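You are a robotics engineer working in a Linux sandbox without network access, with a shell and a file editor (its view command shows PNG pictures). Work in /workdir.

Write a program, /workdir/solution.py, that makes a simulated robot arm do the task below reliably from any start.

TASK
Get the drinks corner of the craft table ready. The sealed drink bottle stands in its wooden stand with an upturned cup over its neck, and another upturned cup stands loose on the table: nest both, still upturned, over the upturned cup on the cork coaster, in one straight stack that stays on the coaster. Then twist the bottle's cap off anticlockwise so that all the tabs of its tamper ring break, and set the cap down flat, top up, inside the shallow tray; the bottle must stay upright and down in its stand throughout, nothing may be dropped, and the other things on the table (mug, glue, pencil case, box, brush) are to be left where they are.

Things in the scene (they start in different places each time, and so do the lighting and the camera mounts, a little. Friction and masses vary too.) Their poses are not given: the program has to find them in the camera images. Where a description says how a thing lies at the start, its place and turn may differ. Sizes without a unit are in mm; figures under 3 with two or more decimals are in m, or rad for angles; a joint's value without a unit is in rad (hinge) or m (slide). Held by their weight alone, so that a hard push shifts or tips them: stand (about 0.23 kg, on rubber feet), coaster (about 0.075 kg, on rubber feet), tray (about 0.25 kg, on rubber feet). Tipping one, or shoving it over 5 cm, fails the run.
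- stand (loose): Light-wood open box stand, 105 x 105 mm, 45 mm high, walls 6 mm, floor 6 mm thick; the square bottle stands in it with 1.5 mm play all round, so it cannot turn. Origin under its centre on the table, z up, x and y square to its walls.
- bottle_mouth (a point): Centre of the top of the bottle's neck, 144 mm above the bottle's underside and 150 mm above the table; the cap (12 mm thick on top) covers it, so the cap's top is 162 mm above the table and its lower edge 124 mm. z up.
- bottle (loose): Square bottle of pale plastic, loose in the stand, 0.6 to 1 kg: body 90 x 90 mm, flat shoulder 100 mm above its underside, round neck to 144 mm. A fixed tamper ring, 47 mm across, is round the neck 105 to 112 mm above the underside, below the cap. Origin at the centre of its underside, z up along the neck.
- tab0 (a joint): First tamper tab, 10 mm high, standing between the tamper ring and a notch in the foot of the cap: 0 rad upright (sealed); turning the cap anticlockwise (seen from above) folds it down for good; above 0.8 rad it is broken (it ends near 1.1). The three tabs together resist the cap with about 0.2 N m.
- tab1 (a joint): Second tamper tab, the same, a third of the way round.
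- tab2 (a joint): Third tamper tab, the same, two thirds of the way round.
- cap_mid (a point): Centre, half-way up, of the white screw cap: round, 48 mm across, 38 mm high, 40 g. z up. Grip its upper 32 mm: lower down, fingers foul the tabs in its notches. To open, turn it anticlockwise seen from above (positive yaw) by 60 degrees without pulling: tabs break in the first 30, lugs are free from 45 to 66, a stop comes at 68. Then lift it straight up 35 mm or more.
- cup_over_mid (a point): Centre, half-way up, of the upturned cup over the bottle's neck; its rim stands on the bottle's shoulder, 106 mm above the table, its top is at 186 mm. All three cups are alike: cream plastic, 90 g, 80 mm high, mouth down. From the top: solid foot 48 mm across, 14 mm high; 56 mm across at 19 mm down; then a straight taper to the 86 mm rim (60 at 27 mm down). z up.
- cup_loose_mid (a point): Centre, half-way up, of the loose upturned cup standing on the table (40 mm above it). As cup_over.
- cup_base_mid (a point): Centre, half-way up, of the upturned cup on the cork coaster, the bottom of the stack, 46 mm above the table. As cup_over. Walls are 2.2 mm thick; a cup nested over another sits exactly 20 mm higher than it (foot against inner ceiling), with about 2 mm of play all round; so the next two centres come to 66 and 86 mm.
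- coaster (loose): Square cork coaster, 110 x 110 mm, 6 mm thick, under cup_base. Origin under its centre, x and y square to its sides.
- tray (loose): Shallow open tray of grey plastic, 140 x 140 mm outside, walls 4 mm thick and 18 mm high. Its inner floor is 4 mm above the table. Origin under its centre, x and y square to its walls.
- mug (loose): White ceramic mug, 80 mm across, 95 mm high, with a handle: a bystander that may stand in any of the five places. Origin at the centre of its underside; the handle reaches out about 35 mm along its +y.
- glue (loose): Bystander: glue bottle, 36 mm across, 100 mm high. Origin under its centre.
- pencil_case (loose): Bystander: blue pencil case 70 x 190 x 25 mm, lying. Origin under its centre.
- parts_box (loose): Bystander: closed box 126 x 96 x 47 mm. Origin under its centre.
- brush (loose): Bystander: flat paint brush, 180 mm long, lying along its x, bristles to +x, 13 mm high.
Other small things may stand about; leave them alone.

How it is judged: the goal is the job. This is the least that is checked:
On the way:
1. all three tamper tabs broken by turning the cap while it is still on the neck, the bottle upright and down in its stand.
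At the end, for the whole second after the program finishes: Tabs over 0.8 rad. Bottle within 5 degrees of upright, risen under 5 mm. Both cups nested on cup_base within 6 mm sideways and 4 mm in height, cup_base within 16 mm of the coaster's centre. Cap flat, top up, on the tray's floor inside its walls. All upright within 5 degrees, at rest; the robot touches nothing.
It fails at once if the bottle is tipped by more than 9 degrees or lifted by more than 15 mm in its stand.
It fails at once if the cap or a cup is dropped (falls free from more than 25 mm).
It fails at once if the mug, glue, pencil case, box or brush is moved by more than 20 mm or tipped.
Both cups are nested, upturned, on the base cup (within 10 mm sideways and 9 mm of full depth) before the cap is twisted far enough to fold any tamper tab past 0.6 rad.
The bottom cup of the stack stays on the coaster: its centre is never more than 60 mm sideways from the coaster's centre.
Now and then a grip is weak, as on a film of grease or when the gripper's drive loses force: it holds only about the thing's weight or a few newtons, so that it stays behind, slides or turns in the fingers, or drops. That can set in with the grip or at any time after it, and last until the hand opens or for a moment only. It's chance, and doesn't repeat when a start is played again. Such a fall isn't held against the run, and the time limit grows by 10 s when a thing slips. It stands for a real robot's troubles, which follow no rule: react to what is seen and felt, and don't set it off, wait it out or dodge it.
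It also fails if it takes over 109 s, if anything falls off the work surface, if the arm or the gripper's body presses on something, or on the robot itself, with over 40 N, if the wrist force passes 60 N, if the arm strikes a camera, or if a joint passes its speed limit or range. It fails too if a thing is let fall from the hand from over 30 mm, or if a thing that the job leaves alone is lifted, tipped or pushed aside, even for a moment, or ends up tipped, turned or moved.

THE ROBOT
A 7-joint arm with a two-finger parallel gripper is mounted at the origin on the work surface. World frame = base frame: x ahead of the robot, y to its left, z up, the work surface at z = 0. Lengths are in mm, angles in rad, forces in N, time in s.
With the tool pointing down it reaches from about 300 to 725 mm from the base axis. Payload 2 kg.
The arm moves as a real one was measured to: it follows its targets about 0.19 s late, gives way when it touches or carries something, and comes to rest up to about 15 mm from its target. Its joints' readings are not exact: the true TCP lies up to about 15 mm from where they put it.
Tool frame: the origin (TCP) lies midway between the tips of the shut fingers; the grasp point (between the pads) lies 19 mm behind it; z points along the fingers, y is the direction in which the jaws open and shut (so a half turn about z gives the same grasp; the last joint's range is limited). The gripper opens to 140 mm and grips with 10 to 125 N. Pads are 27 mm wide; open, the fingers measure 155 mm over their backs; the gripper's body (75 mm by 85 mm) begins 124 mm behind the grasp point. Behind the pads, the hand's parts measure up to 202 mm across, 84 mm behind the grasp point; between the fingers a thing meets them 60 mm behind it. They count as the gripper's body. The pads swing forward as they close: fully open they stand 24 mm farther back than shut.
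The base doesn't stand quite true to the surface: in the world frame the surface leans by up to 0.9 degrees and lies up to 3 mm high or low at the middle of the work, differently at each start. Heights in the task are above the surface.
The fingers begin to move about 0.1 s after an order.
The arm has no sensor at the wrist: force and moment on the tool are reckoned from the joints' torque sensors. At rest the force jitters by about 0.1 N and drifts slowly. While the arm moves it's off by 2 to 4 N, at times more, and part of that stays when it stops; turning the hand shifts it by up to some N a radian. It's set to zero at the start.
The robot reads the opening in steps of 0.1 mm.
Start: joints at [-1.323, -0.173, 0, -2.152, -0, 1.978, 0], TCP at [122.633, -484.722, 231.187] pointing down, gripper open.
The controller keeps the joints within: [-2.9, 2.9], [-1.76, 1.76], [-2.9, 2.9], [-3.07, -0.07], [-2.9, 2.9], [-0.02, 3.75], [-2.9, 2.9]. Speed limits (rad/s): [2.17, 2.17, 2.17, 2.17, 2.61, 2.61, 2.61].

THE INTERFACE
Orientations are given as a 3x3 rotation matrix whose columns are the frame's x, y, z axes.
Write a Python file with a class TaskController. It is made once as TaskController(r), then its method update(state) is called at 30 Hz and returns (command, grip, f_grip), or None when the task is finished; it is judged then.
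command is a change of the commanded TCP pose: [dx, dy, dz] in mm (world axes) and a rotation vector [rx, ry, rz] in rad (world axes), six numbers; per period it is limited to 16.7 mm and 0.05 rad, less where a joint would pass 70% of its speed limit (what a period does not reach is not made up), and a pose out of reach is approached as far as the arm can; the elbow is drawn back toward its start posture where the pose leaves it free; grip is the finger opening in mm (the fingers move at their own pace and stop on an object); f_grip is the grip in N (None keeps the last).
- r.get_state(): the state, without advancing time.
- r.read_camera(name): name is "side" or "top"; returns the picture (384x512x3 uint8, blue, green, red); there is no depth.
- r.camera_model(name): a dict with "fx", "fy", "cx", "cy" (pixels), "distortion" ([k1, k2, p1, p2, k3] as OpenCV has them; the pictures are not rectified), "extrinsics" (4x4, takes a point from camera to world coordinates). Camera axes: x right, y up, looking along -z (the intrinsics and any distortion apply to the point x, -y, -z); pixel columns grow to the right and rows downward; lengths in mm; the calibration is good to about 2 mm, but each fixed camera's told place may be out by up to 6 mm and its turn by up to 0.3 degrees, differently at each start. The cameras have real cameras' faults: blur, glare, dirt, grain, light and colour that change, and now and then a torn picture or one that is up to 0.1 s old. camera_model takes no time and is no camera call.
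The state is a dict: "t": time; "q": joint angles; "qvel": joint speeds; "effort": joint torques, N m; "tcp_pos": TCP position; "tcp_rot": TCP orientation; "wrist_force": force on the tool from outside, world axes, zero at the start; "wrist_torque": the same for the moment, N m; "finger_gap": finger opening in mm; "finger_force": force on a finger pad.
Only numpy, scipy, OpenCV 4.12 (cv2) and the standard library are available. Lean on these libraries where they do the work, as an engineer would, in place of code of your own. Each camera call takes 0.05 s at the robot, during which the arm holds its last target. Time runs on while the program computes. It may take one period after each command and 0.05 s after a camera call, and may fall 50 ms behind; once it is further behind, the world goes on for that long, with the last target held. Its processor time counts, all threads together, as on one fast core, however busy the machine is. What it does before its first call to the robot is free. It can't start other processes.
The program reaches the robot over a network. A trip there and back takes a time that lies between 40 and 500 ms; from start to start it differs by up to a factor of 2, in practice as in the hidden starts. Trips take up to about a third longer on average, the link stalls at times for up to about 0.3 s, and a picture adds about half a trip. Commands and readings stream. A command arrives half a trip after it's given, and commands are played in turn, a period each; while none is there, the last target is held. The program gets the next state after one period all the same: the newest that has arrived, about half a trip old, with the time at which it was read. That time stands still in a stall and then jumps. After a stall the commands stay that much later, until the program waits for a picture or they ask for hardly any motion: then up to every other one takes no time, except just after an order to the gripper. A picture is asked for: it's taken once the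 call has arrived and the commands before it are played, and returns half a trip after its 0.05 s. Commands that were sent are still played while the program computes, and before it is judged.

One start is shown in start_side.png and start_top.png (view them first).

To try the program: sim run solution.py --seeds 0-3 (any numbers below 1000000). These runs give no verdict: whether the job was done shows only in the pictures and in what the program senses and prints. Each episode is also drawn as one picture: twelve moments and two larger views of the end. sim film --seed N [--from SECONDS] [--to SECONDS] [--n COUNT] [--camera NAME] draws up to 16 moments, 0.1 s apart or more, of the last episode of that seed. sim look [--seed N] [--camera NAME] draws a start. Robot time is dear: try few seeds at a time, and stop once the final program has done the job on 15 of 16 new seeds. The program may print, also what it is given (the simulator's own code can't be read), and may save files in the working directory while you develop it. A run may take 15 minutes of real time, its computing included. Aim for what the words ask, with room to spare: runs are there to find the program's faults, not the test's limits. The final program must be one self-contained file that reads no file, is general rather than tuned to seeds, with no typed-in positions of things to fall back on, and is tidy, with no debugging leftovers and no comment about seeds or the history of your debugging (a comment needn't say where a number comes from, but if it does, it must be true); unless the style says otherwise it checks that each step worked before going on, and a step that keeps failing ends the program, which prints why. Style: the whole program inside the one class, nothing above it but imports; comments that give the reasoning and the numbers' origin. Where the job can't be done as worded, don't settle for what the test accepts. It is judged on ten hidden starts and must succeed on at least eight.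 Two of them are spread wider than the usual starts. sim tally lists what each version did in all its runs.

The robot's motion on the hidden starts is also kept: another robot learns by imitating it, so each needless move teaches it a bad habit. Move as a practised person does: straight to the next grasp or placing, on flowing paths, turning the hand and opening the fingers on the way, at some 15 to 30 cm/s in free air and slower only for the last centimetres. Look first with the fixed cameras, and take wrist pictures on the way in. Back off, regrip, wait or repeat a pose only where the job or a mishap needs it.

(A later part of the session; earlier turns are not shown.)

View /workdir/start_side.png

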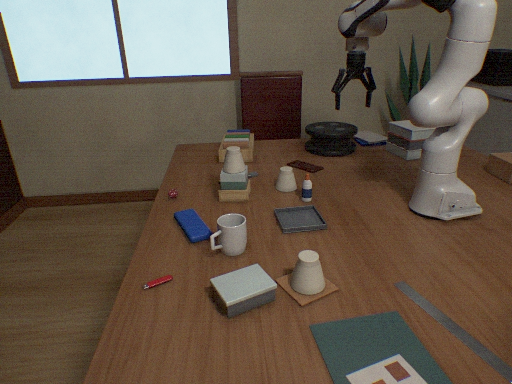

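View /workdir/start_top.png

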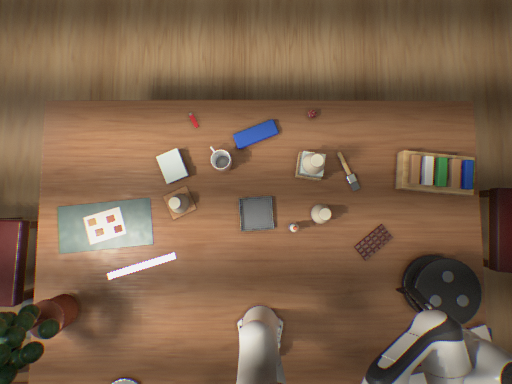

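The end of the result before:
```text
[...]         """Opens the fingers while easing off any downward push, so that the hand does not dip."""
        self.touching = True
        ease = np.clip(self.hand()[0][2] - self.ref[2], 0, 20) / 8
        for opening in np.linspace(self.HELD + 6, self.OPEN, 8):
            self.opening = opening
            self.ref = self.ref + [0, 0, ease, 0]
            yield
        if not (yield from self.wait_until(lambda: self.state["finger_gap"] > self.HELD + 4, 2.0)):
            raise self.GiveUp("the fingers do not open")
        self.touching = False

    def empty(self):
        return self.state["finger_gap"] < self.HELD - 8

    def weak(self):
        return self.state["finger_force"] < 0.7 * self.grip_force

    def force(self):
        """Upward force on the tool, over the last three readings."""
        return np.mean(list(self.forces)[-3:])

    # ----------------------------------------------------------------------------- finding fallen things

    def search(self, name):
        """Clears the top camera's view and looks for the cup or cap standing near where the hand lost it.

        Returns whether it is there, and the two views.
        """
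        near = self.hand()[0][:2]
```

```bash
cd /workdir && cat -n solution.py | sed -n 1,520p
```

```bash
cd /workdir && cat -n solution.py | sed -n 520,1100p
```

```text
     1	from collections import deque
     2	from itertools import islice
     3	
     4	import cv2
     5	import numpy as np
     6	from scipy.ndimage import uniform_filter1d
     7	from scipy.spatial.transform import Rotation
     8	from scipy.stats import binom
     9	
    10	
    11	class TaskController:
    12	    """Nests two cups on the coaster's cup, then twists the bottle's cap off and sets it in the tray.
    13	
    14	    The things, the table and the hand are all located by matching their outlines in the two fixed
    15	    cameras, and one Kalman filter holds the lot together with the errors of the joint readings and of
    16	    the camera mounts. Hand and things thus share one frame, whatever the cameras' own errors. The last
    17	    millimetres of each placing are found by touch.
    18	
    19	    The job is a generator that yields once per control period. It moves a reference pose
    20	    [x, y, z, yaw] (tool pointing down), which servo() turns into commands. Lengths are in mm.
    21	    """
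    22	
    23	    DT = 1 / 30
    24	    UP = np.array([0.0, 0.0, 1.0])
    25	    TRIES = 5
    26	
    27	    # Sizes and heights above the table, from the task's description.
    28	    CUP_HEIGHT, CUP_RADIUS, NEST_STEP, COASTER = 80.0, 43.0, 20.0, 6.0
    29	    CAP_HEIGHT, CAP_RADIUS, CAP_TOP, SHOULDER, TRAY_FLOOR = 38.0, 24.0, 162.0, 106.0, 4.0
    30	    # Top edge of the bottle's green label, fitted to side pictures.
    31	    LABEL_TOP = 77.0
    32	
    33	    # How far below a thing's top the fingertips go: within the cup's 14 mm straight foot, and within the
    34	    # cap's upper 32 mm even if a weak grip slides down by PRESS.
    35	    CUP_DEPTH, CAP_DEPTH = 12.0, 22.0
    36	    CUP_FORCE, CAP_FORCE = 40.0, 60.0
    37	    # Foot and cap are both 48 mm across; squeezed, they read as 45. OPEN leaves 20 mm on either side.
    38	    HELD, OPEN = 45.0, 88.0
    39	    # The jaws usually close along x, across the side camera's view, where it measures best.
    40	    USUAL_YAW = -np.pi / 2
    41	    # The stand can slip on the table at about 0.3 N m (measured), little more than the tabs' 0.2. Aiming
    42	    # this far down while turning presses it on with some 4 N, as the arm's spring is about 0.6 N per mm.
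    43	    PRESS = 7.0
    44	
    45	    # A person's pace in free air (mm/s, mm/s^2), and rates in rad/s that stay under the robot's own
    46	    # limits of 0.05 rad a period and 70% of a joint's top speed.
    47	    SPEED, ACCELERATION, TURN_RATE, ELBOW_RATE = 270.0, 650.0, 1.1, 1.25
    48	
    49	    # Modified Denavit-Hartenberg rows (a, d, alpha in degrees) and the distance from the last joint to
    50	    # the TCP; together they reproduce the robot's own tcp_pos and tcp_rot from q.
    51	    LINKS = [(0, 333, 0), (0, 0, -90), (0, 316, 90), (82.5, 0, 90), (-82.5, 384, -90), (0, 0, 90), (88, 0, 90)]
    52	    TOOL_LENGTH = 350.87
    53	    # The part of the joints' reading error that all starts share, and the dark disc on top of the wrist
    54	    # (in the last joint's frame at angle zero). Both were fitted to pictures of the arm.
    55	    JOINT_OFFSETS = np.array([1.0, 9.6, 0.5, 0.8, 17.5, -14.4, 0.0]) * 1e-3
    56	    DISC_CENTRE, DISC_RADIUS = np.array([-1.8, 0.2, -70.3]), 33.0
    57	
    58	    # A spring-and-friction model of the arm, roughly matched to logged moves, for joints 1, 2, 4, 5, 6
    59	    # and 7 (N m, N m/rad; the tool's spring is in N m/mm^2 and its unbalanced weight in N m/mm).
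    60	    # Joints 1 and 5 hardly move in a descent, where a friction lead only makes the hand hunt sideways.
    61	    FRICTION = np.array([0, 0.45, 0.5, 0, 0.55, 0.25])
    62	    JOINT_STIFFNESS = np.array([40, 30, 25, 35, 25, 10.0])
    63	    TOOL_STIFFNESS = np.array([250e-6] * 3 + [12.0] * 3)
    64	    WEIGHT = 1.4e-3
    65	    # Periods until a command shows in the state: the arm's 0.19 s and a trip over the network.
    66	    LAG = 12
    67	
    68	    # Layout of the filter's state: joint offsets, camera errors (shift, turn), the table (height at
    69	    # x = 500, two slopes) and the things' places. "loose" and "cap" are a cup or the cap on the table.
    70	    JOINTS, TABLE = slice(0, 7), slice(19, 22)
    71	    CAMERA = {"side": slice(7, 13), "top": slice(13, 19)}
    72	    PLACE = {name: slice(22 + 2 * i, 24 + 2 * i)
    73	             for i, name in enumerate(("loose", "stack", "bottle", "tray", "mug", "glue", "box", "cap"))}
    74	
    75	    # Colour mixes whose edges are matched: weights of blue, green and red, the gradient that counts as
    76	    # half an edge, the blur, and whether levels are logarithmic (blind to shade) or square roots (less
    77	    # grain on the black hand). Each mix is higher inside the thing it is meant for.
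    78	    MIXES = {"pale": ((1, 0, -1), 0.05, 0.9, True),  # anything less red than the wooden table
    79	             "bright": ((1 / 3, 1 / 3, 1 / 3), 0.04, 0.7, True),
    80	             "cream": ((0.7, 0.3, -0.6), 0.06, 0.7, True),  # pale and bright at once
    81	             "cork": ((0, 1, -1), 0.012, 1.0, True),  # yellower than the table
    82	             "hand": ((0.5, 0, -1), 0.3, 0.7, False),  # darker or greyer than table, chair and wall
    83	             "dark": ((-1 / 3, -1 / 3, -1 / 3), 0.6, 0.7, False)}
    84	
    85	    class GiveUp(Exception):
    86	        """A step kept failing."""
    87	
    88	    def __init__(self, r):
    89	        cv2.setNumThreads(1)
    90	        self.r = r
    91	        self.state = r.get_state()
    92	        self.lens = {}
    93	        for camera in self.CAMERA:
    94	            m = r.camera_model(camera)
    95	            K = np.array([[m["fx"], 0, m["cx"]], [0, m["fy"], m["cy"]], [0, 0, 1]])
    96	            maps = cv2.initUndistortRectifyMap(K, np.array(m["distortion"]), None, K, (512, 384), cv2.CV_32FC1)
    97	            pose = np.array(m["extrinsics"])
    98	            self.lens[camera] = {"K": K, "maps": maps, "at": pose[:3, 3], "axes": pose[:3, :3] * [1, -1, -1]}
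    99	
   100	        # Standard deviations of cameras and table are a half to two thirds of the stated bounds.
   101	        sigmas = np.r_[[0.002] * 7, ([3.5] * 3 + [0.003] * 3) * 2, 2.0, 0.008, 0.008, [30.0] * 2 * len(self.PLACE)]
   102	        self.x = np.r_[self.JOINT_OFFSETS, np.zeros(len(sigmas) - 7)]
   103	        self.P = np.diag(sigmas ** 2)
   104	        self.present = set()
   105	        self.yaws = {}
   106	        self.cup_on_bottle = True
   107	        self.stacked = 1
   108	
   109	        self.sent_pos, self.sent_rot = np.array(self.state["tcp_pos"]), np.array(self.state["tcp_rot"])
   110	        self.ref = np.r_[self.hand()[0], np.arctan2(self.sent_rot[1, 0], self.sent_rot[0, 0])]
   111	        self.home = self.ref.copy()
   112	        self.trim, self.bias, self.lead, self.sliding = np.zeros((4, 6))
   113	        self.bias[:3] = self.sent_pos - self.ref[:3]
   114	        self.history = deque([(self.ref, self.bias)] * self.LAG, self.LAG)
   115	        self.forces = deque([0.0], 8)
   116	        self.fresh = self.touching = self.calibrated = False
   117	        self.opening, self.grip_force = self.state["finger_gap"], self.CUP_FORCE
   118	        self.grasp, self.off_centre, self.unloaded = self.ref, 0.0, 0.0
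   119	        self.job = self.do_job()
   120	
   121	    def update(self, state):
   122	        self.fresh = state["t"] > self.state["t"]
   123	        self.state = state
   124	        if self.fresh:
   125	            self.forces.append(state["wrist_force"][2])
   126	        try:
   127	            next(self.job)
   128	        except StopIteration:
   129	            return None
   130	        except self.GiveUp as why:
   131	            self.say(f"stopped: {why}")
   132	            return None
   133	        return self.servo(), self.opening, self.grip_force
   134	
   135	    def say(self, text):
   136	        print(f"{self.state['t']:5.1f} s  {text}")
   137	
   138	    # ---------------------------------------------------------------------------------------- the job
   139	
   140	    def do_job(self):
   141	        self.survey()
   142	        # The loose cup goes first: it forgives the errors that remain before the hand has been seen.
   143	        spot = self.x[self.PLACE["stack"]].copy()
   144	        yield from self.nest_cup("loose", spot)
   145	        yield from self.nest_cup("bottle", spot)
   146	        yield from self.move_cap()
   147	        yield from self.travel(np.r_[self.ref[:2], max(self.ref[2], 90.0), self.ref[3]])
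   148	        self.say("finished")
   149	
   150	    def nest_cup(self, source, spot):
   151	        """Brings the cup at source onto the stack, whose place on the coaster is spot."""
   152	        look = not self.calibrated
   153	        for _ in range(self.TRIES):
   154	            outcome = yield from self.take(source, self.CUP_DEPTH, self.CUP_FORCE, 5.0, look)
   155	            bottom = self.point(source, self.height(source) - self.CUP_HEIGHT)[2]
   156	            self.count_cup(source, -1)
   157	            if outcome == "held" and source == "stack":
   158	                yield from self.slide_stack(spot)
   159	            if outcome == "held":
   160	                # Off the bottle the rim goes straight up past the cap; onto the stack it comes straight
   161	                # down from 12 mm above the foot below.
   162	                outcome = yield from self.carry(
   163	                    "stack", self.COASTER + self.NEST_STEP * self.stacked, (self.CUP_RADIUS, self.grasp[2] - bottom),
   164	                    rise=self.CAP_TOP - self.SHOULDER + 2 if source == "bottle" else 10.0,
   165	                    drop=self.CUP_HEIGHT - self.NEST_STEP + 12, lowest=-8.0, highest=self.CUP_DEPTH + 2)
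   166	            if outcome == "placed":
   167	                self.count_cup("stack", +1)
   168	                self.loosen("stack", 1.5)
   169	                return
   170	            self.say(f"cup {outcome}")
   171	            if outcome == "lost":
   172	                source = yield from self.find_cup(source)
   173	            self.count_cup(source, +1)
   174	            look = outcome != "slipped"  # a thing that only slipped is still where it was
   175	            self.loosen(source, 3.0)
   176	        raise self.GiveUp(f"a cup is still not nested after {self.TRIES} tries")
   177	
   178	    def count_cup(self, place, change):
   179	        """Notes that a cup has come to a place (+1) or has left it (-1)."""
   180	        if place == "stack":
   181	            self.stacked += change
   182	        elif place == "bottle":
   183	            self.cup_on_bottle = change > 0
   184	        elif change > 0:
   185	            self.present.add(place)
   186	        else:
   187	            self.present.discard(place)
   188	
   189	    def move_cap(self):
   190	        # The bottle's play in the stand uses up to 2 degrees, so 59 ends mid-way in the 45 to 66 window.
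   191	        source, to_turn, look = "bottle", np.radians(59), not self.calibrated
   192	        for _ in range(self.TRIES):
   193	            outcome = yield from self.take(source, self.CAP_DEPTH, self.CAP_FORCE, 2.5, look)
   194	            bottom = self.point(source, self.height(source) - self.CAP_HEIGHT)[2]
   195	            self.present.discard("cap")
   196	            if outcome == "held" and source == "bottle":
   197	                to_turn -= yield from self.twist(to_turn)
   198	                outcome = yield from self.unlock_cap()
   199	            if outcome == "held":
   200	                # With the 10 mm that unlock_cap has risen, the cap goes 45 mm straight up.
   201	                outcome = yield from self.carry(
   202	                    "tray", self.TRAY_FLOOR, (self.CAP_RADIUS, self.grasp[2] - bottom), rise=35.0, drop=35.0,
   203	                    lowest=self.CAP_DEPTH - self.CAP_HEIGHT - 3, highest=self.CAP_DEPTH + 2, yaw=self.ref[3])
   204	            if outcome == "placed":
   205	                return
   206	            self.say(f"cap {outcome}")
   207	            if outcome == "lost":
   208	                source = yield from self.find_cap()
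   209	            if source == "tray":
   210	                return
   211	            self.present.add(source)
   212	            look = outcome != "slipped"
   213	            self.loosen(source, 2.0)
   214	        raise self.GiveUp(f"the cap is still not in the tray after {self.TRIES} tries")
   215	
   216	    def twist(self, angle):
   217	        """Turns the gripped cap, pressing it down on the way. Returns the most that the cap can have turned."""
   218	        start, share = self.ref, np.linspace(0, 1, 30)
   219	        if abs(angle) > 0.02:
   220	            press = self.PRESS * np.interp(share, [0, 0.1, 0.6, 1], [0, 1, 1, 0])
   221	            path = start + np.outer(share, [0, 0, 0, angle]) - np.outer(press, [0, 0, 1, 0])
   222	            if not (yield from self.follow(path, self.SPEED, self.weak)):
   223	                # The lagging hand turns on, but a weak grip cannot take the cap along against its tabs.
   224	                turned = self.ref[3] - start[3] - self.errors(self.ref)[1][5]
   225	                if abs(turned) < np.radians(22):
   226	                    return turned
   227	        return self.ref[3] - start[3]
   228	
   229	    def unlock_cap(self):
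   230	        """Lifts the cap a little to feel whether its lugs are free: "held" if so, else "slipped".
   231	
   232	        If the fingers slipped round unnoticed it is short of 45 degrees. Further steps are narrower than
   233	        the 21 degree window, so they cannot pass it; a cap that resists them all is against its stop.
   234	        """
   235	        for further in (18, 18, 18, 18, -14, None):
   236	            start = self.hand()[0][2]
   237	            for _ in range(60):
   238	                # A locked cap rises under 1 mm. The reference slows at 8 mm, and the pull is given up at
   239	                # 4.5 N, since the lightest bottle weighs 5.9 N.
   240	                if self.weak() or self.unloaded - self.force() > 4.5:
   241	                    break
   242	                if self.hand()[0][2] - start > 3.5:
   243	                    return "held"
   244	                self.ref = self.ref + [0, 0, (25 if self.ref[2] - self.grasp[2] < 8 else 6) * self.DT, 0]
   245	                yield
   246	            if self.weak():
   247	                return (yield from self.put_back())
   248	            yield from self.lower_to_grasp()
   249	            if further is None:
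   250	                raise self.GiveUp("the cap does not come free")
   251	            self.say("cap still locked")
   252	            yield from self.twist(np.radians(further))
   253	
   254	    # ---------------------------------------------------------------------------- gripping and placing
   255	
   256	    def take(self, name, depth, force, off_centre, look):
< truncated lines 257-280 >
...not knock
   281	            self.opening -= 4.0
   282	            yield
   283	        self.opening = 0.0
   284	        yield
   285	        # The arm waits for the fingers anyway, so this picture costs next to no time.
   286	        view = self.picture("top")
   287	        self.measure_hand(view)
   288	        if name != "stack":
   289	            self.measure_thing(view, "stack")
   290	        yield from self.wait_until(lambda: self.empty() or not self.weak(), 0.7)
   291	        self.grasp = np.r_[self.ref[:2], self.hand()[0][2], yaw]
   292	        self.off_centre = (self.hand()[0] - self.point(name, top)) @ self.ref_rot()[:, 0]
   293	        self.say(f"grip at '{name}': {self.state['finger_gap']:.1f} mm, {self.state['finger_force']:.0f} N")
   294	        if self.empty():
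   295	            outcome = "lost"
   296	        elif abs(self.state["finger_gap"] - self.HELD) > 4:
   297	            outcome = "badly gripped"
   298	        elif self.weak():
   299	            outcome = "slipped"
   300	        else:
   301	            return "held"
   302	        yield from self.release()
   303	        return outcome
   304	
   305	    def carry(self, target, floor, load, rise, drop, lowest, highest, yaw=USUAL_YAW):
   306	        """Sets the held thing down at a height on the target. Returns "placed", "slipped" or "lost".
   307	
   308	        load is the thing's radius and how far it hangs below the TCP. It counts as seated if it stops
   309	        between lowest and highest of where it should; the range allows for sliding in the fingers.
   310	        """
   311	        away = lambda pos: np.hypot(*(pos - self.grasp[:len(pos)])[:2])
   312	        # A grip that weakens on the way up is best given up on the spot. Later, the goal is as near.
   313	        turn_back = lambda: self.weak() and away(self.ref) < 4
   314	        for _ in range(3):
   315	            goal = self.pose_at(target, floor + load[1], yaw)
   316	            goal[:2] += self.off_centre * np.array([np.cos(goal[3]), np.sin(goal[3])])
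   317	            yield from self.set_down(goal, load, rise, drop, turn_back)
   318	            pos = self.hand()[0]
   319	            if self.empty():
   320	                yield from self.release()
   321	                return "slipped" if away(pos) < 10 and pos[2] - self.grasp[2] < rise + 40 else "lost"
   322	            if turn_back():
   323	                return (yield from self.put_back())
   324	            self.say(f"set down on '{target}', {pos[2] - goal[2]:+.1f} mm from the expected height")
   325	            if lowest < pos[2] - goal[2] < highest:
   326	                yield from self.release()
   327	                return "placed"
   328	            self.touching = False
   329	            yield from self.travel(np.r_[self.ref[:2], max(pos[2] + 20, goal[2] + drop), self.ref[3]])
   330	            yield from self.pause(0.2)
   331	            self.loosen(target, 5.0)
   332	            self.sight_hand(target)
   333	            rise = 0.0
   334	        raise self.GiveUp(f"the thing in the hand does not seat on '{target}'")
   335	
   336	    def set_down(self, goal, load, rise, drop, abort):
   337	        """Carries to goal and on down until the load is felt to stand, is blocked or is gone."""
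   338	        free = deque([self.force()], 30)
   339	        heights = deque(maxlen=5)
   340	
   341	        def pushed(limit):
   342	            return self.force() - np.median(free) > limit
   343	
   344	        def stop():
   345	            off = self.hand()[0] - goal[:3]
   346	            over = np.hypot(*off[:2]) < 30
   347	            self.touching = over and off[2] < 8
   348	            if not over or off[2] > drop - 10:  # the force's zero moves with the pose, so take it late
   349	                free.append(self.force())
   350	            return self.empty() or abort() or (over and pushed(6.0))
   351	
   352	        # Aiming 6 mm low gives the 3 N or so that stand out from the force's noise.
   353	        if (yield from self.travel(goal - [0, 0, 6, 0], rise, drop + 6, load, stop)):
   354	            for _ in range(50):
   355	                if self.fresh:
   356	                    heights.append(self.hand()[0][2])
   357	                if stop() or (len(heights) == heights.maxlen and np.ptp(heights) < 0.7 and pushed(2.0)):
   358	                    break
   359	                self.ref = self.ref - [0, 0, 10 * self.DT, 0]
   360	                yield
   361	
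   362	    def lower_to_grasp(self):
   363	        yield from self.follow(np.linspace(self.ref, np.r_[self.grasp[:3], self.ref[3]], 20), 80.0, self.empty)
   364	        yield from self.wait_until(lambda: self.empty() or self.hand()[0][2] < self.grasp[2] + 2, 0.6)
   365	
   366	    def put_back(self):
   367	        yield from self.lower_to_grasp()
   368	        yield from self.release()
   369	        return "slipped"
   370	
   371	    def release(self):
   372	        """Opens the fingers while easing off any downward push, so that the hand does not dip."""
   373	        self.touching = True
   374	        ease = np.clip(self.hand()[0][2] - self.ref[2], 0, 20) / 8
   375	        for opening in np.linspace(self.HELD + 6, self.OPEN, 8):
   376	            self.opening = opening
   377	            self.ref = self.ref + [0, 0, ease, 0]
   378	            yield
   379	        if not (yield from self.wait_until(lambda: self.state["finger_gap"] > self.HELD + 4, 2.0)):
   380	            raise self.GiveUp("the fingers do not open")
   381	        self.touching = False
   382	
   383	    def empty(self):
   384	        return self.state["finger_gap"] < self.HELD - 8
   385	
   386	    def weak(self):
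   387	        return self.state["finger_force"] < 0.7 * self.grip_force
   388	
   389	    def force(self):
   390	        """Upward force on the tool, over the last three readings."""
   391	        return np.mean(list(self.forces)[-3:])
   392	
   393	    # ----------------------------------------------------------------------------- finding fallen things
   394	
   395	    def search(self, name):
   396	        """Clears the top camera's view and looks for the cup or cap standing near where the hand lost it.
   397	
   398	        Returns whether it is there, and the two views.
   399	        """
   400	        near = self.hand()[0][:2]
   401	        yield from self.travel(self.home, self.headroom())
   402	        top, side = self.picture("top", 2), self.picture("side")
   403	        self.loosen("stack", 10.0)
   404	        for view in (top, side):
   405	            self.measure_thing(view, "stack")
   406	        # Brightness is tried as well as paleness, because it may have landed in the grey tray.
   407	        lid = [self.rings((self.CAP_RADIUS, self.height(name)))]
   408	        variants = [[(self.shape(name), mix, 0.6), (lid, "bright", 0.4)] for mix in ("cream", "bright")]
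   409	        # Each fit searches 6 pixels, some 25 mm, to either side.
   410	        fits = [self.best_fit(top, near + offset, variants, 6) for offset in self.shifts(5, 45.0)]
   411	        others = [self.point(other, 0)[:2] for other in self.present - {"tray"}]
   412	        for score, xy, variant in sorted(fits, key=lambda fit: -fit[0]):
   413	            if score > 0.45 and np.linalg.norm(others - xy, axis=1).min() > 55:
   414	                self.put(name, xy)
   415	                self.measure_thing(top, name, variants[variant])
   416	                return True, top, side
   417	        return False, top, side
   418	
   419	    def shows(self, view, name, parts, mix, covers=(), sign=1, reach=2):
   420	        """The best support for an outline within reach pixels of a thing's place."""
   421	        line = self.outline(view["camera"], self.placed(name, parts), self.placed(name, covers))
   422	        return (sign * self.support(self.edges(view, mix), *line, self.shifts(reach))).mean(1).max()
   423	
   424	    def find_cup(self, source):
   425	        """Returns where the lost cup is. The next grip then proves it, the stack's height included."""
   426	        found, _, side = yield from self.search("loose")
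   427	        if found:
   428	            return "loose"
   429	        body = self.shape("bottle")[:1]
   430	        if not self.cup_on_bottle and self.shows(side, "bottle", self.cup(self.SHOULDER), "cream", body) > 0.4:
   431	            return "bottle"
   432	        if source == "stack":
   433	            raise self.GiveUp("the lost cup stands nowhere; it must have toppled, and I cannot right it")
   434	        return "stack"
   435	
   436	    def find_cap(self):
   437	        """Returns where the lost cap is."""
   438	        over_neck = np.linalg.norm(self.hand()[0][:2] - self.point("bottle", self.CAP_TOP)[:2]) < 40
   439	        found, top, _ = yield from self.search("cap")
   440	        # A white lid has no edge 16 mm from its centre; the open neck and the cap's mouth are dark within.
   441	        hollow = lambda name, height: self.shows(top, name, [self.rings((16, height))], "bright", sign=-1) > 0.35
   442	        if found and not hollow("cap", self.CAP_HEIGHT):
   443	            # The tray is 132 mm across inside, so the cap's centre has 42 mm to either side.
   444	            inside = (self.point("cap", 0) - self.point("tray", 0)) @ self.spin(self.UP * self.yaws["tray"])
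   445	            return "tray" if np.abs(inside[:2]).max() < 42 else "cap"
   446	        if over_neck and not hollow("bottle", self.CAP_TOP - 12):
   447	            return "bottle"
   448	        raise self.GiveUp("the lost cap stands nowhere top up; it must have toppled, and I cannot right it")
   449	
   450	    def slide_stack(self, spot):
   451	        """Holding the top cup, which holds the others captive, slides a knocked stack back to its spot."""
   452	        shift = spot - self.x[self.PLACE["stack"]]
   453	        if np.linalg.norm(shift) > 6:
   454	            yield from self.follow(np.linspace(self.ref, self.ref + [*shift, 0, 0], 20), 40.0, self.weak)
   455	            self.x[self.PLACE["stack"]] += self.ref[:2] - self.grasp[:2]
   456	            self.grasp[:2] = self.ref[:2]
   457	
   458	    # --------------------------------------------------------------------------------------------- paths
   459	
   460	    def pose_at(self, name, height, yaw):
   461	        """A pose over a thing, turned no further from yaw than it takes to miss the neighbours by 15 mm."""
   462	        yaws = yaw + np.radians(sorted(range(-90, 91, 10), key=abs))
   463	        poses = np.c_[np.tile(self.point(name, height), (len(yaws), 1)), yaws]
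   464	        return poses[np.argmax(np.minimum(self.clearance(poses, skip=name), 15.0))]
   465	
   466	    def clearance(self, poses, load=None, skip=None):
   467	        """Least distance of the open fingers, their links and the load from the things, taken as posts."""
   468	        # The radii take in the tray's and box's corners and the mug's handle.
   469	        radii = {"loose": 43, "stack": 43, "bottle": 40, "tray": 99, "mug": 75, "glue": 20, "box": 79, "cap": 24}
   470	        posts = [(self.point(name, self.height(name)), radii[name]) for name in self.present - {skip}]
   471	        if skip != "bottle":
   472	            posts.append((self.point("bottle", self.SHOULDER), 70))
   473	        # Each part is a level capsule along the jaws: half length, radius, depth below the TCP.
   474	        parts = [(self.OPEN / 2, 16, 0), (self.OPEN / 2 + 22, 20, -58)] + ([(0, *load)] if load else [])
   475	        sin, cos = np.sin(poses[..., 3]), np.cos(poses[..., 3])
   476	        room = np.inf
   477	        for top, radius in posts:
   478	            dx, dy = top[0] - poses[..., 0], top[1] - poses[..., 1]
   479	            along, across = np.abs(dx * sin - dy * cos), dx * cos + dy * sin
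   480	            for half, width, depth in parts:
   481	                beside = np.hypot(np.maximum(along - half, 0), across) - radius - width
   482	                room = np.minimum(room, np.maximum(beside, poses[..., 2] - depth - top[2]))
   483	        return room
   484	
   485	    def headroom(self):
   486	        """How far the hand must rise to be clear of whatever is between its fingers."""
   487	        tops = [self.point(name, self.height(name)) for name in self.present]
   488	        return max([top[2] + 10 - self.ref[2] for top in tops if np.hypot(*(top - self.ref[:3])[:2]) < 40] + [0.0])
   489	
   490	    def stretch(self, poses):
   491	        """Distance from the shoulder to the wrist."""
   492	        return np.hypot(np.linalg.norm(poses[..., :2], axis=-1) - self.LINKS[6][0],
   493	                        poses[..., 2] + self.TOOL_LENGTH - self.LINKS[0][1])
   494	
   495	    def arc(self, a, b, load):
   496	        """The shortest of a family of Bezier arches from a to b that clears the things on the table."""
   497	        up, across = np.r_[self.UP, 0], np.r_[np.cross(self.UP, (b - a)[:3]), 0] / np.hypot(*(b - a)[:2])
   498	        controls = np.array([[a, a + p * up, a + (b - a) * lean + p * up + bow * across,
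   499	                              b - (b - a) * lean + q * up + bow * across, b + q * up, b]
   500	                             for p in (10, 40, 70, 105, 145, 190, 240) for q in (30, 55, 85, 120, 160, 210)
   501	                             for bow, lean in ((0, 0.3), (0, 0), (-80, 0.1), (80, 0.1), (-160, 0), (160, 0))])
   502	        blend = lambda count: binom.pmf(np.arange(6), 5, np.linspace(0, 1, count)[:, None])
   503	        arcs = blend(30) @ controls
   504	        room = self.clearance(arcs, load)
   505	        # The lagging arm cuts bends, so it gets 30 mm of room except right at the ends.
   506	        from_ends = np.minimum(*(np.linalg.norm(arcs[..., :2] - end[:2], axis=2) for end in (a, b)))
   507	        wanted = np.minimum(30.0, min(room[0, 0], room[0, -1], 10.0) + 0.4 * from_ends)
   508	        stretch = self.stretch(arcs)  # the arm is straight at 719 mm and folded at about 200
   509	        ends = stretch[0, [0, -1]]
   510	        out_of_reach = np.maximum(stretch - max(700, *ends), min(260, *ends) - stretch)
   511	        steps = np.linalg.norm(np.diff(arcs[..., :3], axis=1), axis=2)
   512	        cost = steps.sum(1) + 50 * np.maximum(np.maximum(wanted - room, out_of_reach), 0).max(1)
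   513	        if load:  # rather past the mug and the glue than over them
   514	            for name in self.present & {"mug", "glue"}:
   515	                over = np.linalg.norm(arcs[:, 1:, :2] - self.x[self.PLACE[name]], axis=2) < load[0] + 40
   516	                cost += 0.5 * (steps * over).sum(1)
   517	        return blend(80) @ controls[np.argmin(cost)]
   518	
   519	    def travel(self, goal, rise=0.0, drop=0.0, load=None, abort=None):
   520	        """One flowing move: straight up by rise, along an arch, and straight down by drop to goal."""
```

```text
   520	        """One flowing move: straight up by rise, along an arch, and straight down by drop to goal."""
   521	        a, b = self.ref + [0, 0, rise, 0], goal + [0, 0, drop, 0]
   522	        if np.hypot(*(b - a)[:2]) < 15:
   523	            path = np.linspace(self.ref, goal, 40)
   524	        else:
   525	            path = np.vstack([np.linspace(self.ref, a, 15)[:-1], self.arc(a, b, load), np.linspace(b, goal, 30)[1:]])
   526	        from_start, to_goal = (self.distance(path - end) for end in (self.ref, goal))
   527	        # A load touches down 6 mm before the path ends, and does so at a crawl.
   528	        arriving = 22 + 2.8 * np.maximum(to_goal - 8, 0) if load else 40 + 3 * to_goal
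   529	        return (yield from self.follow(path, np.minimum(self.SPEED, np.minimum(70 + 3 * from_start, arriving)), abort))
   530	
   531	    def distance(self, steps):
   532	        """Lengths of steps in [x, y, z, yaw], a turn counting as the travel that takes as long."""
   533	        return np.linalg.norm(steps * [1, 1, 1, self.SPEED / self.TURN_RATE], axis=1)
   534	
   535	    def follow(self, path, speed, abort=None):
   536	        """Runs the reference along a path, from rest to rest. Returns False if abort() cut it short."""
   537	        step = np.diff(path, axis=0)
   538	        length = self.distance(step) + 1e-6
   539	        bend = np.linalg.norm(np.diff(step[:, :3] / length[:, None], axis=0), axis=1) * 2 / (length[1:] + length[:-1])
   540	        # Near full stretch the elbow has to turn fast for little progress (law of cosines).
   541	        upper, fore = np.hypot(self.LINKS[3][0], self.LINKS[2][1]), np.hypot(*self.LINKS[4][:2])
   542	        elbow = np.arccos(np.clip((self.stretch(path) ** 2 - upper ** 2 - fore ** 2) / (2 * upper * fore), -1, 1))
   543	        v = np.minimum(np.sqrt(1.5 * self.ACCELERATION / (bend + 1e-6)),
   544	                       self.ELBOW_RATE * length[1:] / (np.abs(np.diff(elbow))[1:] + 1e-9))
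   545	        v = np.minimum(speed, np.r_[0, v, 0])
   546	        s = np.r_[0, np.cumsum(length)]
   547	        v = np.sqrt((v ** 2 + 2 * self.ACCELERATION * np.abs(s[:, None] - s)).min(1))  # reachable from every limit
   548	        t = np.r_[0, np.cumsum(2 * length / (v[1:] + v[:-1]))]
   549	        ticks = np.arange(-self.DT, t[-1] + 3 * self.DT, self.DT)
   550	        poses = np.column_stack([np.interp(ticks, t, coordinate) for coordinate in path.T])
   551	        for pose in uniform_filter1d(poses, 5, axis=0, mode="nearest"):
   552	            if abort and abort():
   553	                return False
   554	            self.ref = pose
   555	            yield
   556	        return True
   557	
   558	    def wait_until(self, condition, seconds):
   559	        for _ in range(round(seconds / self.DT)):
   560	            if condition():
   561	                return True
   562	            yield
   563	        return False
   564	
   565	    def pause(self, seconds):
   566	        yield from self.wait_until(lambda: False, seconds)
   567	
   568	    # ------------------------------------------------------------------------------------------- the arm
   569	
   570	    @staticmethod
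   571	    def spin(vector):
   572	        return cv2.Rodrigues(np.array(vector, float))[0]
   573	
   574	    @staticmethod
   575	    def turn_between(start, end):
   576	        return Rotation.from_matrix(end @ start.T).as_rotvec()
   577	
   578	    def ref_rot(self):
   579	        return self.spin(self.UP * self.ref[3]) * [1, -1, -1]
   580	
   581	    def frames(self, q):
   582	        T, frames = np.eye(4), []
   583	        for (a, d, alpha), angle in zip(self.LINKS, q):
   584	            ca, sa, c, s = np.cos(np.radians(alpha)), np.sin(np.radians(alpha)), np.cos(angle), np.sin(angle)
   585	            T = T @ [[c, -s, 0, a], [s * ca, c * ca, -sa, -d * sa], [s * sa, c * sa, ca, d * ca], [0, 0, 0, 1]]
   586	            frames.append(T)
   587	        return frames
   588	
   589	    def tool(self, q):
   590	        T = self.frames(q)[-1]
   591	        return T[:3, 3] + self.TOOL_LENGTH * T[:3, 2], T[:3, :3]
   592	
   593	    def hand(self):
   594	        """Where the TCP is believed really to be."""
   595	        return self.tool(self.state["q"] + self.x[self.JOINTS])
   596	
   597	    def errors(self, target):
   598	        """How far the robot misreads its pose, and how far the hand is from a target position."""
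   599	        pos, rot = self.hand()
   600	        return (np.r_[self.state["tcp_pos"] - pos, self.turn_between(rot, self.state["tcp_rot"])],
   601	                np.r_[target[:3] - pos, self.turn_between(rot, self.ref_rot())])
   602	
   603	    def friction_lead(self, change):
   604	        """How far ahead to aim so that the arm's springs beat its friction and weight.
   605	
   606	        Each joint's friction is taken to reverse over 8 mrad of commanded travel. Joint 3 is left out,
   607	        as it only swings the elbow.
   608	        """
   609	        frames = self.frames(self.state["q"])
   610	        J = np.array([np.r_[np.cross(T[:3, 2], self.state["tcp_pos"] - T[:3, 3]), T[:3, 2]]
   611	                      for T in frames[:2] + frames[3:]]).T
   612	        self.sliding = np.clip(self.sliding + np.linalg.solve(J, change) / 0.008, -1, 1)
   613	        stiffness = J.T @ np.diag(self.TOOL_STIFFNESS) @ J + np.diag(self.JOINT_STIFFNESS)
   614	        return J @ np.linalg.solve(stiffness, self.FRICTION * self.sliding + J[2] * self.WEIGHT)
   615	
   616	    def servo(self):
   617	        """The command that brings the true hand to the reference: reference + misreading + trim + lead.
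   618	
   619	        The trim integrates the remaining error, but only along axes where the reference has stood for
   620	        LAG periods, less what has been sent and has not shown yet, and never against a contact.
   621	        """
   622	        (old_ref, old_bias), (last_ref, last_bias) = self.history[0], self.history[-1]
   623	        misread, error = self.errors(old_ref)
   624	        wanted = misread + self.trim
   625	        if self.fresh and not self.touching:
   626	            moved = np.abs(self.ref - old_ref)
   627	            if np.hypot(*moved[:2]) < 6:
   628	                gain = np.array([0.08, 0.08, 0.08 * (moved[2] < 2), 0.04, 0.04, 0.04 * (moved[3] < 0.02)])
   629	                limit = np.array([5, 5, 5, 0.02, 0.02, 0.02])
   630	                error -= wanted - old_bias
   631	                error -= np.clip(error, -limit / 10, limit / 10)  # a dead band, or stiction makes it hunt
   632	                trim = self.trim + gain * np.clip(error, -limit, limit)
   633	                self.trim = np.clip(trim, -3 * limit, 3 * limit)
   634	                # The arm rests within 15 mm of its target; any more is a command that the robot cut short.
   635	                self.sent_pos = self.sent_pos - (trim - self.trim)[:3]
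   636	            else:
   637	                self.trim = 0.97 * self.trim  # it belonged to the place just left
   638	        self.bias = self.bias + 0.3 * (wanted - self.bias)
   639	        self.history.append((self.ref, self.bias))
   640	        step = self.ref - last_ref
   641	        self.lead += 0.4 * (self.friction_lead(np.r_[step[:3], 0, 0, step[3]] + self.bias - last_bias) - self.lead)
   642	        offset = self.bias + self.lead
   643	        move = self.ref[:3] + offset[:3] - self.sent_pos
   644	        turn = self.turn_between(self.sent_rot, self.spin(offset[3:]) @ self.ref_rot())
   645	        # Stay under the robot's limits per period, since what it clips is not made up.
   646	        move *= min(1.0, 15.0 / (np.linalg.norm(move) + 1e-9))
   647	        turn *= min(1.0, 0.045 / (np.linalg.norm(turn) + 1e-9))
   648	        self.sent_pos, self.sent_rot = self.sent_pos + move, self.spin(turn) @ self.sent_rot
   649	        return np.r_[move, turn]
   650	
   651	    # ------------------------------------------------- shapes: lists of convex parts, each a set of points
   652	
   653	    @staticmethod
   654	    def rings(*profile):
   655	        a = np.linspace(0, 2 * np.pi, 24, endpoint=False)
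   656	        return np.vstack([np.c_[r * np.cos(a), r * np.sin(a), np.full(len(a), z)] for r, z in profile])
   657	
   658	    def block(self, length, width, z0, z1, yaw):
   659	        corners = [(x * length / 2, y * width / 2, z) for x in (-1, 1) for y in (-1, 1) for z in (z0, z1)]
   660	        return corners @ self.spin(self.UP * yaw).T
   661	
   662	    def cup(self, z):
   663	        return [self.rings((43, z), (28, z + 61), (24, z + 66)), self.rings((24, z + 66), (24, z + 80))]
   664	
   665	    def height(self, name):
   666	        return {"loose": self.CUP_HEIGHT, "stack": self.COASTER + self.CUP_HEIGHT + self.NEST_STEP * (self.stacked - 1),
   667	                "bottle": self.SHOULDER + self.CUP_HEIGHT if self.cup_on_bottle else self.CAP_TOP,
   668	                "tray": 18.0, "mug": 95.0, "glue": 100.0, "box": 47.0, "cap": self.CAP_HEIGHT}[name]
   669	
   670	    def shape(self, name):
   671	        """The pale part of a thing: the bottle is that above its label, the glue that below its nozzle."""
   672	        if name == "loose":
   673	            return self.cup(0)
   674	        if name == "stack":
   675	            return [part for k in range(self.stacked) for part in self.cup(self.COASTER + self.NEST_STEP * k)]
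   676	        if name == "bottle":
   677	            neck = self.cup(self.SHOULDER) if self.cup_on_bottle else [self.rings((24, 111), (24, self.CAP_TOP))]
   678	            return [self.block(90, 90, self.LABEL_TOP, self.SHOULDER, self.yaws[name])] + neck
   679	        if name in ("tray", "box"):
   680	            return [self.block(*{"tray": (140, 140), "box": (126, 96)}[name], 0, self.height(name), self.yaws[name])]
   681	        radius, height = {"mug": (40, 95), "glue": (18, 70), "cap": (self.CAP_RADIUS, self.CAP_HEIGHT)}[name]
   682	        return [self.rings((radius, 0), (radius, height))]
   683	
   684	    def gripper_shape(self, gap):
   685	        """The black parts of the gripper in the tool frame, fitted to side pictures of it.
   686	
   687	        Each finger is a parallelogram of 100 mm links, which gives the stated 24 mm swing of the pads.
   688	        """
   689	        s = (gap / 2 - 5) / 100
   690	        c = np.sqrt(1 - s * s)
   691	        link, tip = 100 * np.array([s, c]), 100 * (c - 1)
   692	        inner, outer = np.array([13.2, -170.6]), np.array([29.6, -177.1])
   693	        knee = outer + np.array([[c, s], [-s, c]]) @ [21.7, 22.5]
   694	        round_end = self.rings((5.25, 0))[::3, :2]
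   695	        bars = [(np.vstack([a + round_end, b + round_end]), half) for a, b, half in
   696	                ((inner, inner + link, 12.5), (knee, outer + link, 12), (inner + link, outer + link, 12))]
   697	        plates = [(np.array([(gap / 2 + y, tip - z) for y in ys for z in zs]), half) for ys, zs, half in
   698	                  (((0, 7), (0, 66), 11), ((5, 12.5), (34, 70), 8))]
   699	        solid = lambda yz, half: np.vstack([np.c_[np.full(len(yz), x), yz] for x in (-half, half)])
   700	        fingers = [solid(yz * [side, 1], half) for yz, half in bars + plates for side in (1, -1)]
   701	        palm = solid([(side * y, z) for side in (1, -1) for y, z in ((34, -190), (40.5, -176), (19.5, -145.5))], 14)
   702	        return fingers + [palm, self.rings((36.5, -241), (36.5, -188))]
   703	
   704	    def arm_shape(self):
   705	        """Generous hulls of the arm in the world, to tell what it hides."""
   706	        frames = self.frames(self.state["q"] + self.x[self.JOINTS])
   707	        shoulder, elbow, wrist, last = (frames[i][:3, 3] for i in (1, 3, 4, 6))
   708	        pos, rot = self.hand()
   709	        ball = self.rings((0.7, -0.7), (1, 0), (0.7, 0.7))[::2]
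   710	        limbs = [(shoulder, elbow, 90), (elbow, wrist, 120), (wrist, last, 90),
   711	                 (last - 60 * rot[:, 2], last + 90 * rot[:, 2], 65)]
   712	        return ([np.vstack([a + radius * ball, b + radius * ball]) for a, b, radius in limbs]
   713	                + [part @ rot.T + pos for part in self.gripper_shape(self.state["finger_gap"])])
   714	
   715	    # ------------------------------------ geometry; x is the filter's state, by default the present belief
   716	
   717	    def on_table(self, xy, points, x=None):
   718	        """World positions of points given relative to a spot on the slightly leaning table."""
   719	        height, slope_x, slope_y = (self.x if x is None else x)[self.TABLE]
   720	        origin = np.r_[xy, height + slope_x * (xy[0] - 500) + slope_y * xy[1]]
   721	        return origin + points @ self.spin([slope_y, -slope_x, 0]).T
   722	
   723	    def point(self, name, height, x=None):
   724	        return self.on_table((self.x if x is None else x)[self.PLACE[name]], self.UP * height, x)
   725	
   726	    def placed(self, name, parts):
   727	        return [self.on_table(self.x[self.PLACE[name]], part) for part in parts]
   728	
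   729	    def camera_pose(self, camera, x=None):
   730	        error, lens = (self.x if x is None else x)[self.CAMERA[camera]], self.lens[camera]
   731	        return lens["at"] + error[:3], self.spin(error[3:]) @ lens["axes"]
   732	
   733	    def project(self, camera, points, x=None):
   734	        at, axes = self.camera_pose(camera, x)
   735	        seen = (points - at) @ axes @ self.lens[camera]["K"].T
   736	        return seen[..., :2] / np.maximum(seen[..., 2:], 50.0)
   737	
   738	    def under(self, pixel, height):
   739	        """The x and y at which a pixel of the top camera meets a height."""
   740	        at, axes = self.camera_pose("top")
   741	        ray = axes @ np.linalg.solve(self.lens["top"]["K"], np.r_[pixel, 1.0])
   742	        return (at + ray * (height - at[2]) / ray[2])[:2]
   743	
   744	    def loosen(self, name, sigma):
   745	        """Allows for a thing having been shifted."""
   746	        self.P[self.PLACE[name], self.PLACE[name]] += sigma ** 2 * np.eye(2)
   747	
   748	    def put(self, name, xy):
   749	        """Gives a thing a rough new place, to be refined by measuring it."""
   750	        self.x[self.PLACE[name]] = xy
   751	        self.loosen(name, 10.0)
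   752	
   753	    def things_in_front(self, xy):
   754	        """The parts of all things that are nearer to the side camera than a spot on the table."""
   755	        at = self.lens["side"]["at"][:2]
   756	        front = [name for name in self.present
   757	                 if np.linalg.norm(self.x[self.PLACE[name]] - at) < np.linalg.norm(xy - at) - 30]
   758	        parts = [part for name in front for part in self.placed(name, self.shape(name))]
   759	        if "bottle" in front:
   760	            parts += self.placed("bottle", [self.block(105, 105, 0, self.LABEL_TOP, self.yaws["bottle"])])
   761	        return parts
   762	
   763	    # ------------------------------------------------------------------------------------ matching outlines
< truncated lines 245-270 >
...         sides = np.roll(corners, -1, axis=0) - corners
   790	            lengths = np.linalg.norm(sides, axis=1) + 1e-9
   791	            hulls.append((corners, sides, lengths, sides[:, ::-1] * [-1, 1] / lengths[:, None]))
   792	        samples = []
   793	        for i, (corners, sides, lengths, normals) in enumerate(hulls[:len(parts)]):
   794	            run = np.r_[0, np.cumsum(lengths)]
   795	            at = np.arange(0.5, run[-1])
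   796	            k = np.searchsorted(run, at) - 1
   797	            points = corners[k] + sides[k] * ((at - run[k]) / lengths[k])[:, None]
   798	            samples.append(np.c_[points, normals[k], np.full(len(k), i)])
   799	        points, inward, owner = np.hsplit(np.vstack(samples), [2, 4])
   800	        seen = np.ones(len(points), bool)
   801	        for i, (corners, _, _, normals) in enumerate(hulls):
   802	            outside = ((corners * normals).sum(1) - (points - 0.7 * inward) @ normals.T).max(1)
   803	            seen &= (owner[:, 0] == i) | (outside > (0.0 if i < len(parts) else 1.0))
   804	        return points[seen], inward[seen]
   805	
   806	    @staticmethod
   807	    def shifts(reach, step=1.0):
   808	        return np.mgrid[-reach:reach + 1, -reach:reach + 1].reshape(2, -1).T * step
   809	
   810	    @staticmethod
   811	    def support(edges, points, inward, shifts):
   812	        """For each shift of an outline, how well each of its points lies on an edge, from -1 to 1."""
   813	        seen = cv2.remap(edges, (shifts[:, None] + points).astype(np.float32), None, cv2.INTER_LINEAR)
   814	        return seen[..., 0] * inward[:, 0] + seen[..., 1] * inward[:, 1]
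   815	
   816	    def measure(self, view, cues, covers, anchor, smear=(0, 0)):
   817	        """Finds an outline near where it is expected and updates the belief. Returns whether it did.
   818	
   819	        cues are (parts, mix) pairs, anchor(x) is the point that they move with, and smear is a doubt
   820	        in pixels along the direction of motion.
   821	        """
   822	        camera = view["camera"]
   823	        lines = [(self.edges(view, mix), *self.outline(camera, parts, covers)) for parts, mix in cues]
   824	        inward = np.vstack([line[2] for line in lines])
   825	        if len(inward) < 25:
   826	            return False
   827	        expected = self.project(camera, anchor(self.x))
   828	        nudges = 0.01 * np.sqrt(np.diag(self.P))
   829	        H = np.column_stack([(self.project(camera, anchor(x), x) - expected) / nudge
   830	                             for x, nudge in zip(self.x + np.diag(nudges), nudges)])
   831	        spread = H @ self.P @ H.T
   832	        window = int(np.clip(3 * np.sqrt(spread.diagonal().max()) + 2, 3, 10))
   833	        shift = np.zeros(2)
   834	        for reach, step in ((window, 1.0), (3, 1 / 4), (3, 1 / 16)):
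   835	            tried = shift + self.shifts(reach, step)
   836	            support = np.hstack([self.support(*line, tried) for line in lines if len(line[1])])
   837	            best = support.mean(1).argmax()
   838	            shift, support = tried[best], support[best]
   839	        # A quarter of a pixel for uneven light, and more in a direction that few clear edges face.
   840	        firmness = (inward.T * np.maximum(support, 0) ** 2) @ inward + 0.01 * np.eye(2)
   841	        S = spread + 0.25 ** 2 * np.eye(2) + 0.6 * np.linalg.inv(firmness) + np.outer(smear, smear)
   842	        surprise = shift @ np.linalg.solve(S, shift)
   843	        if support.mean() < 0.25 or surprise > 25:  # mostly unseen, or five sigma out as in a torn picture
   844	            return False
   845	        gain = self.P @ H.T @ np.linalg.inv(S)
   846	        self.x = self.x + gain @ shift
   847	        self.P = self.P - gain @ S @ gain.T
   848	        return True
   849	
   850	    def measure_thing(self, view, name, cues=None):
   851	        covers = self.arm_shape()
   852	        if view["camera"] == "side":
   853	            cues = [(self.shape(name), "cream")]
   854	            covers += self.things_in_front(self.x[self.PLACE[name]])
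   855	        elif cues is None:
   856	            cues = self.bottle_cues(self.yaws[name]) if name == "bottle" else [(self.shape(name), "pale")]
   857	            if name in ("loose", "stack"):
   858	                cues.append(([self.rings((24, self.height(name)))], "bright"))
   859	        return self.measure(view, [(self.placed(name, parts), mix) for parts, mix, *_ in cues], covers,
   860	                            lambda x: self.point(name, 0.7 * self.height(name), x))
   861	
   862	    def measure_hand(self, view):
   863	        """The side camera sees the gripper; from above it is hidden, but the wrist's disc shows."""
   864	        state, camera = view["state"], view["camera"]
   865	        earlier = state["q"] - 0.1 * np.array(state["qvel"])  # a picture is about 0.1 s older than its state
   866	
   867	        def carried(points, x, q=earlier):
   868	            q = q + x[self.JOINTS]
   869	            if camera == "top":
   870	                T = self.frames(np.r_[q[:6], 0.0])[-1]
   871	                return (points + self.DISC_CENTRE) @ T[:3, :3].T + T[:3, 3]
   872	            pos, rot = self.tool(q)
   873	            return points @ rot.T + pos
   874	
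   875	        if camera == "top":
   876	            parts, mix, middle, covers = [self.rings((self.DISC_RADIUS, 0))], "dark", np.zeros(3), []
   877	        else:
   878	            parts, mix, middle = self.gripper_shape(state["finger_gap"]), "hand", -100 * self.UP
   879	            flange = self.rings((46, -300), (46, -236))  # shiny, so the gripper's upper edge is of no use
   880	            covers = [carried(flange, self.x)] + self.things_in_front(state["tcp_pos"][:2])
   881	        now, then = (self.project(camera, carried(middle, self.x, q)) for q in (state["q"], earlier))
   882	        return self.measure(view, [([carried(part, self.x) for part in parts], mix)], covers,
   883	                            lambda x: carried(middle, x), 0.5 * (now - then))
   884	
   885	    def sight_hand(self, name):
   886	        """With the hand waiting over a thing, measures both, and trims the pose at which it has come to rest."""
   887	        for _ in range(3):
   888	            views = [self.picture("top"), self.picture("side")]
   889	            seen = [self.measure_hand(view) for view in views]
   890	            self.measure_thing(views[1], name)
   891	            if all(seen):
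   892	                self.calibrated = True
   893	                break
   894	        else:
   895	            self.say("the hand is hard to see; the grip will have to prove its place")
   896	        misread, error = self.errors(self.ref)
   897	        self.trim = self.trim + np.array([0.7] * 3 + [0.3] * 3) * (error + self.bias - misread - self.trim)
   898	        self.history.extend([(self.ref, self.bias)] * self.LAG)
   899	
   900	    # ------------------------------------------------------------------------------------- the first look
   901	
   902	    def survey(self):
   903	        """Finds everything before the arm moves, taking more pictures if grain or glare leave doubt."""
   904	        # True outlines score about 0.5 to 0.75, and a coaster leads bare table by 0.3 or more. The best
   905	        # picture that can be had is allowed to fall well short of that.
   906	        for count, least_score, least_lead in ((2, 0.45, 0.2), (3, 0.42, 0.12), (5, 0.33, 0.04)):
   907	            top, side = self.picture("top", count), self.picture("side", count - 1)
   908	            doubt = self.identify(top, side, least_score, least_lead)
   909	            if not doubt:
   910	                break
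   911	        else:
   912	            raise self.GiveUp(doubt)
   913	        for view in (top, side):
   914	            for name in ("loose", "stack", "bottle"):
   915	                self.measure_thing(view, name)
   916	        self.measure_thing(top, "tray")
   917	        self.measure_hand(side)
   918	
   919	    def identify(self, view, side, least_score, least_lead):
   920	        """Gives each thing the free place where its outline fits best. Returns what is in doubt, if anything."""
   921	        yaws = np.radians(np.arange(0, 180, 9))
   922	        # The cues for each yaw. The mug is as wide as a cup but dark inside; the glue has an orange nozzle.
   923	        models = {
   924	            "loose": [self.cup_cues(0)],
   925	            "bottle": [self.bottle_cues(yaw) for yaw in yaws[:10]],
   926	            "tray": [[([self.block(140, 140, 0, 18, yaw)], "pale", 1)] for yaw in yaws[:10]],
   927	            "box": [[([self.block(126, 96, 20, 47, yaw)], "cream", 1)] for yaw in yaws],
   928	            "mug": [[(self.shape("mug"), "cream", 0.6), ([self.rings((35, 95))], "bright", -0.4)]],
   929	            "glue": [[(self.shape("glue"), "cream", 0.6), ([self.rings((7, 90))], "pale", -0.4)]]}
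   930	        fits = []
   931	        for kind, variants in models.items():
   932	            for xy in self.likely_places(view, variants):
   933	                score, xy, variant = self.best_fit(view, xy, variants)
   934	                if kind == "bottle" and side:  # the tallest thing, so the side camera can always vouch for it
   935	                    self.put(kind, xy)
   936	                    self.yaws[kind] = yaws[variant]
   937	                    score = 0.7 * score + 0.3 * self.shows(side, kind, self.shape(kind), "cream", reach=4)
   938	                fits += [(score, xy, variant, name) for name in (("loose", "stack") if kind == "loose" else (kind,))]
   939	        scores = {}
   940	        for score, xy, variant, name in sorted(fits, key=lambda fit: -fit[0]):
   941	            if name not in scores and all(np.linalg.norm(xy - self.x[self.PLACE[other]]) > 60 for other in scores):
   942	                scores[name], self.yaws[name] = score, yaws[variant]
   943	                self.put(name, xy)
   944	        self.present = set(scores)
   945	        missing = [name for name in ("loose", "stack", "bottle", "tray") if scores.get(name, 0) < least_score]
   946	        if missing:
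   947	            return f"cannot find {missing} in the top picture"
   948	
   949	        fine = self.yaws["bottle"] + np.radians(np.arange(-6, 7, 2))
   950	        variants = [self.bottle_cues(yaw) for yaw in fine]
   951	        self.yaws["bottle"] = fine[self.best_fit(view, self.x[self.PLACE["bottle"]], variants)[2]]
   952	        loose, stack = (self.x[self.PLACE[name]].copy() for name in ("loose", "stack"))
   953	        margin = self.coaster_evidence(view, "stack") - self.coaster_evidence(view, "loose")
   954	        if margin < 0:
   955	            self.put("loose", stack)
   956	            self.put("stack", loose)
   957	        return "cannot tell which cup stands on the coaster" if abs(margin) < least_lead else None
   958	
   959	    def likely_places(self, view, variants):
   960	        """The spots within the arm's reach where a thing's outlines answer most strongly in the top picture.
   961	
   962	        Each cue is swept over the picture as it would look from straight above, which is near enough
   963	        everywhere to pick the spots that deserve a proper fit.
   964	        """
   965	        nadir, places = self.lens["top"]["at"][:2], []
   966	        # The last cue is the same for every yaw, if there are several.
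   967	        for cues in [[cues[0] for cues in variants]] + [[cue] for cue in variants[0][1:] if cue[1] == "bright"][-1:]:
   968	            height, response = np.vstack(cues[0][0])[:, 2].mean(), -np.inf
   969	            middle = self.project("top", np.r_[nadir, height])
   970	            for parts, mix, weight in cues:
   971	                points, inward = self.outline("top", [self.on_table(nadir, part) for part in parts])
   972	                cells = np.round(points - middle).astype(int)
   973	                reach = np.abs(cells).max()
   974	                kernel = np.zeros((2 * reach + 1, 2 * reach + 1, 2), np.float32)
   975	                np.add.at(kernel, (cells[:, 1] + reach, cells[:, 0] + reach), weight * inward / len(points))
   976	                edges = self.edges(view, mix)
   977	                response = np.maximum(response, sum(cv2.filter2D(edges[..., k], -1, kernel[..., k]) for k in (0, 1)))
   978	            rows, columns = np.nonzero((response == cv2.dilate(response, np.ones((13, 13)))) & (response > 0))
   979	            spots = (self.under((columns[k], rows[k]), height) for k in np.argsort(-response[rows, columns]))
   980	            places += islice((xy for xy in spots if xy[0] > 100 and 230 < np.hypot(*xy) < 900), 12 if len(cues) == 1 else 6)
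   981	        return places
   982	
   983	    def best_fit(self, view, xy, variants, reach=4):
   984	        """Score, place and index of the variant (a list of weighted cues) that fits best within reach pixels."""
   985	        shifts = self.shifts(reach)
   986	        scores = np.zeros((len(variants), len(shifts)))
   987	        for row, cues in zip(scores, variants):
   988	            for parts, mix, weight in cues:
   989	                line = self.outline("top", [self.on_table(xy, part) for part in parts])
   990	                row += weight * self.support(self.edges(view, mix), *line, shifts).mean(1)
   991	        variant, shift = np.unravel_index(scores.argmax(), scores.shape)
   992	        return scores.max(), self.under(self.project("top", np.r_[xy, 50]) + shifts[shift], 50), variant
   993	
   994	    def cup_cues(self, z, below=()):
   995	        """From above, a cup shows its silhouette and its bright foot."""
   996	        return [([*below, *self.cup(z)], "cream", 0.65), ([self.rings((24, z + self.CUP_HEIGHT))], "bright", 0.35)]
   997	
   998	    def bottle_cues(self, yaw):
   999	        return self.cup_cues(self.SHOULDER, [self.block(90, 90, 45, self.SHOULDER, yaw)])
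  1000	
  1001	    def coaster_evidence(self, view, name):
  1002	        """How well a coaster fits round a cup. Each of its sides may be lighter or darker than the table."""
  1003	        cup, shifts, best = self.placed(name, self.cup(self.COASTER)), self.shifts(2, 0.8), 0.0
  1004	        for yaw in np.radians(np.arange(0, 90, 5)):
  1005	            points, inward = self.outline("top", self.placed(name, [self.block(110, 110, 3, self.COASTER, yaw)]), cup)
  1006	            cork, bright = (self.support(self.edges(view, mix), points, inward, shifts) for mix in ("cork", "bright"))
  1007	            side = np.round((np.arctan2(inward[:, 1], inward[:, 0]) + yaw) / (np.pi / 2)) % 4
  1008	            contrast = sum(np.abs(bright[:, side == k].sum(1)) for k in range(4)) / len(points)
  1009	            best = max(best, (cork.mean(1) + contrast).max())
  1010	        return best
```

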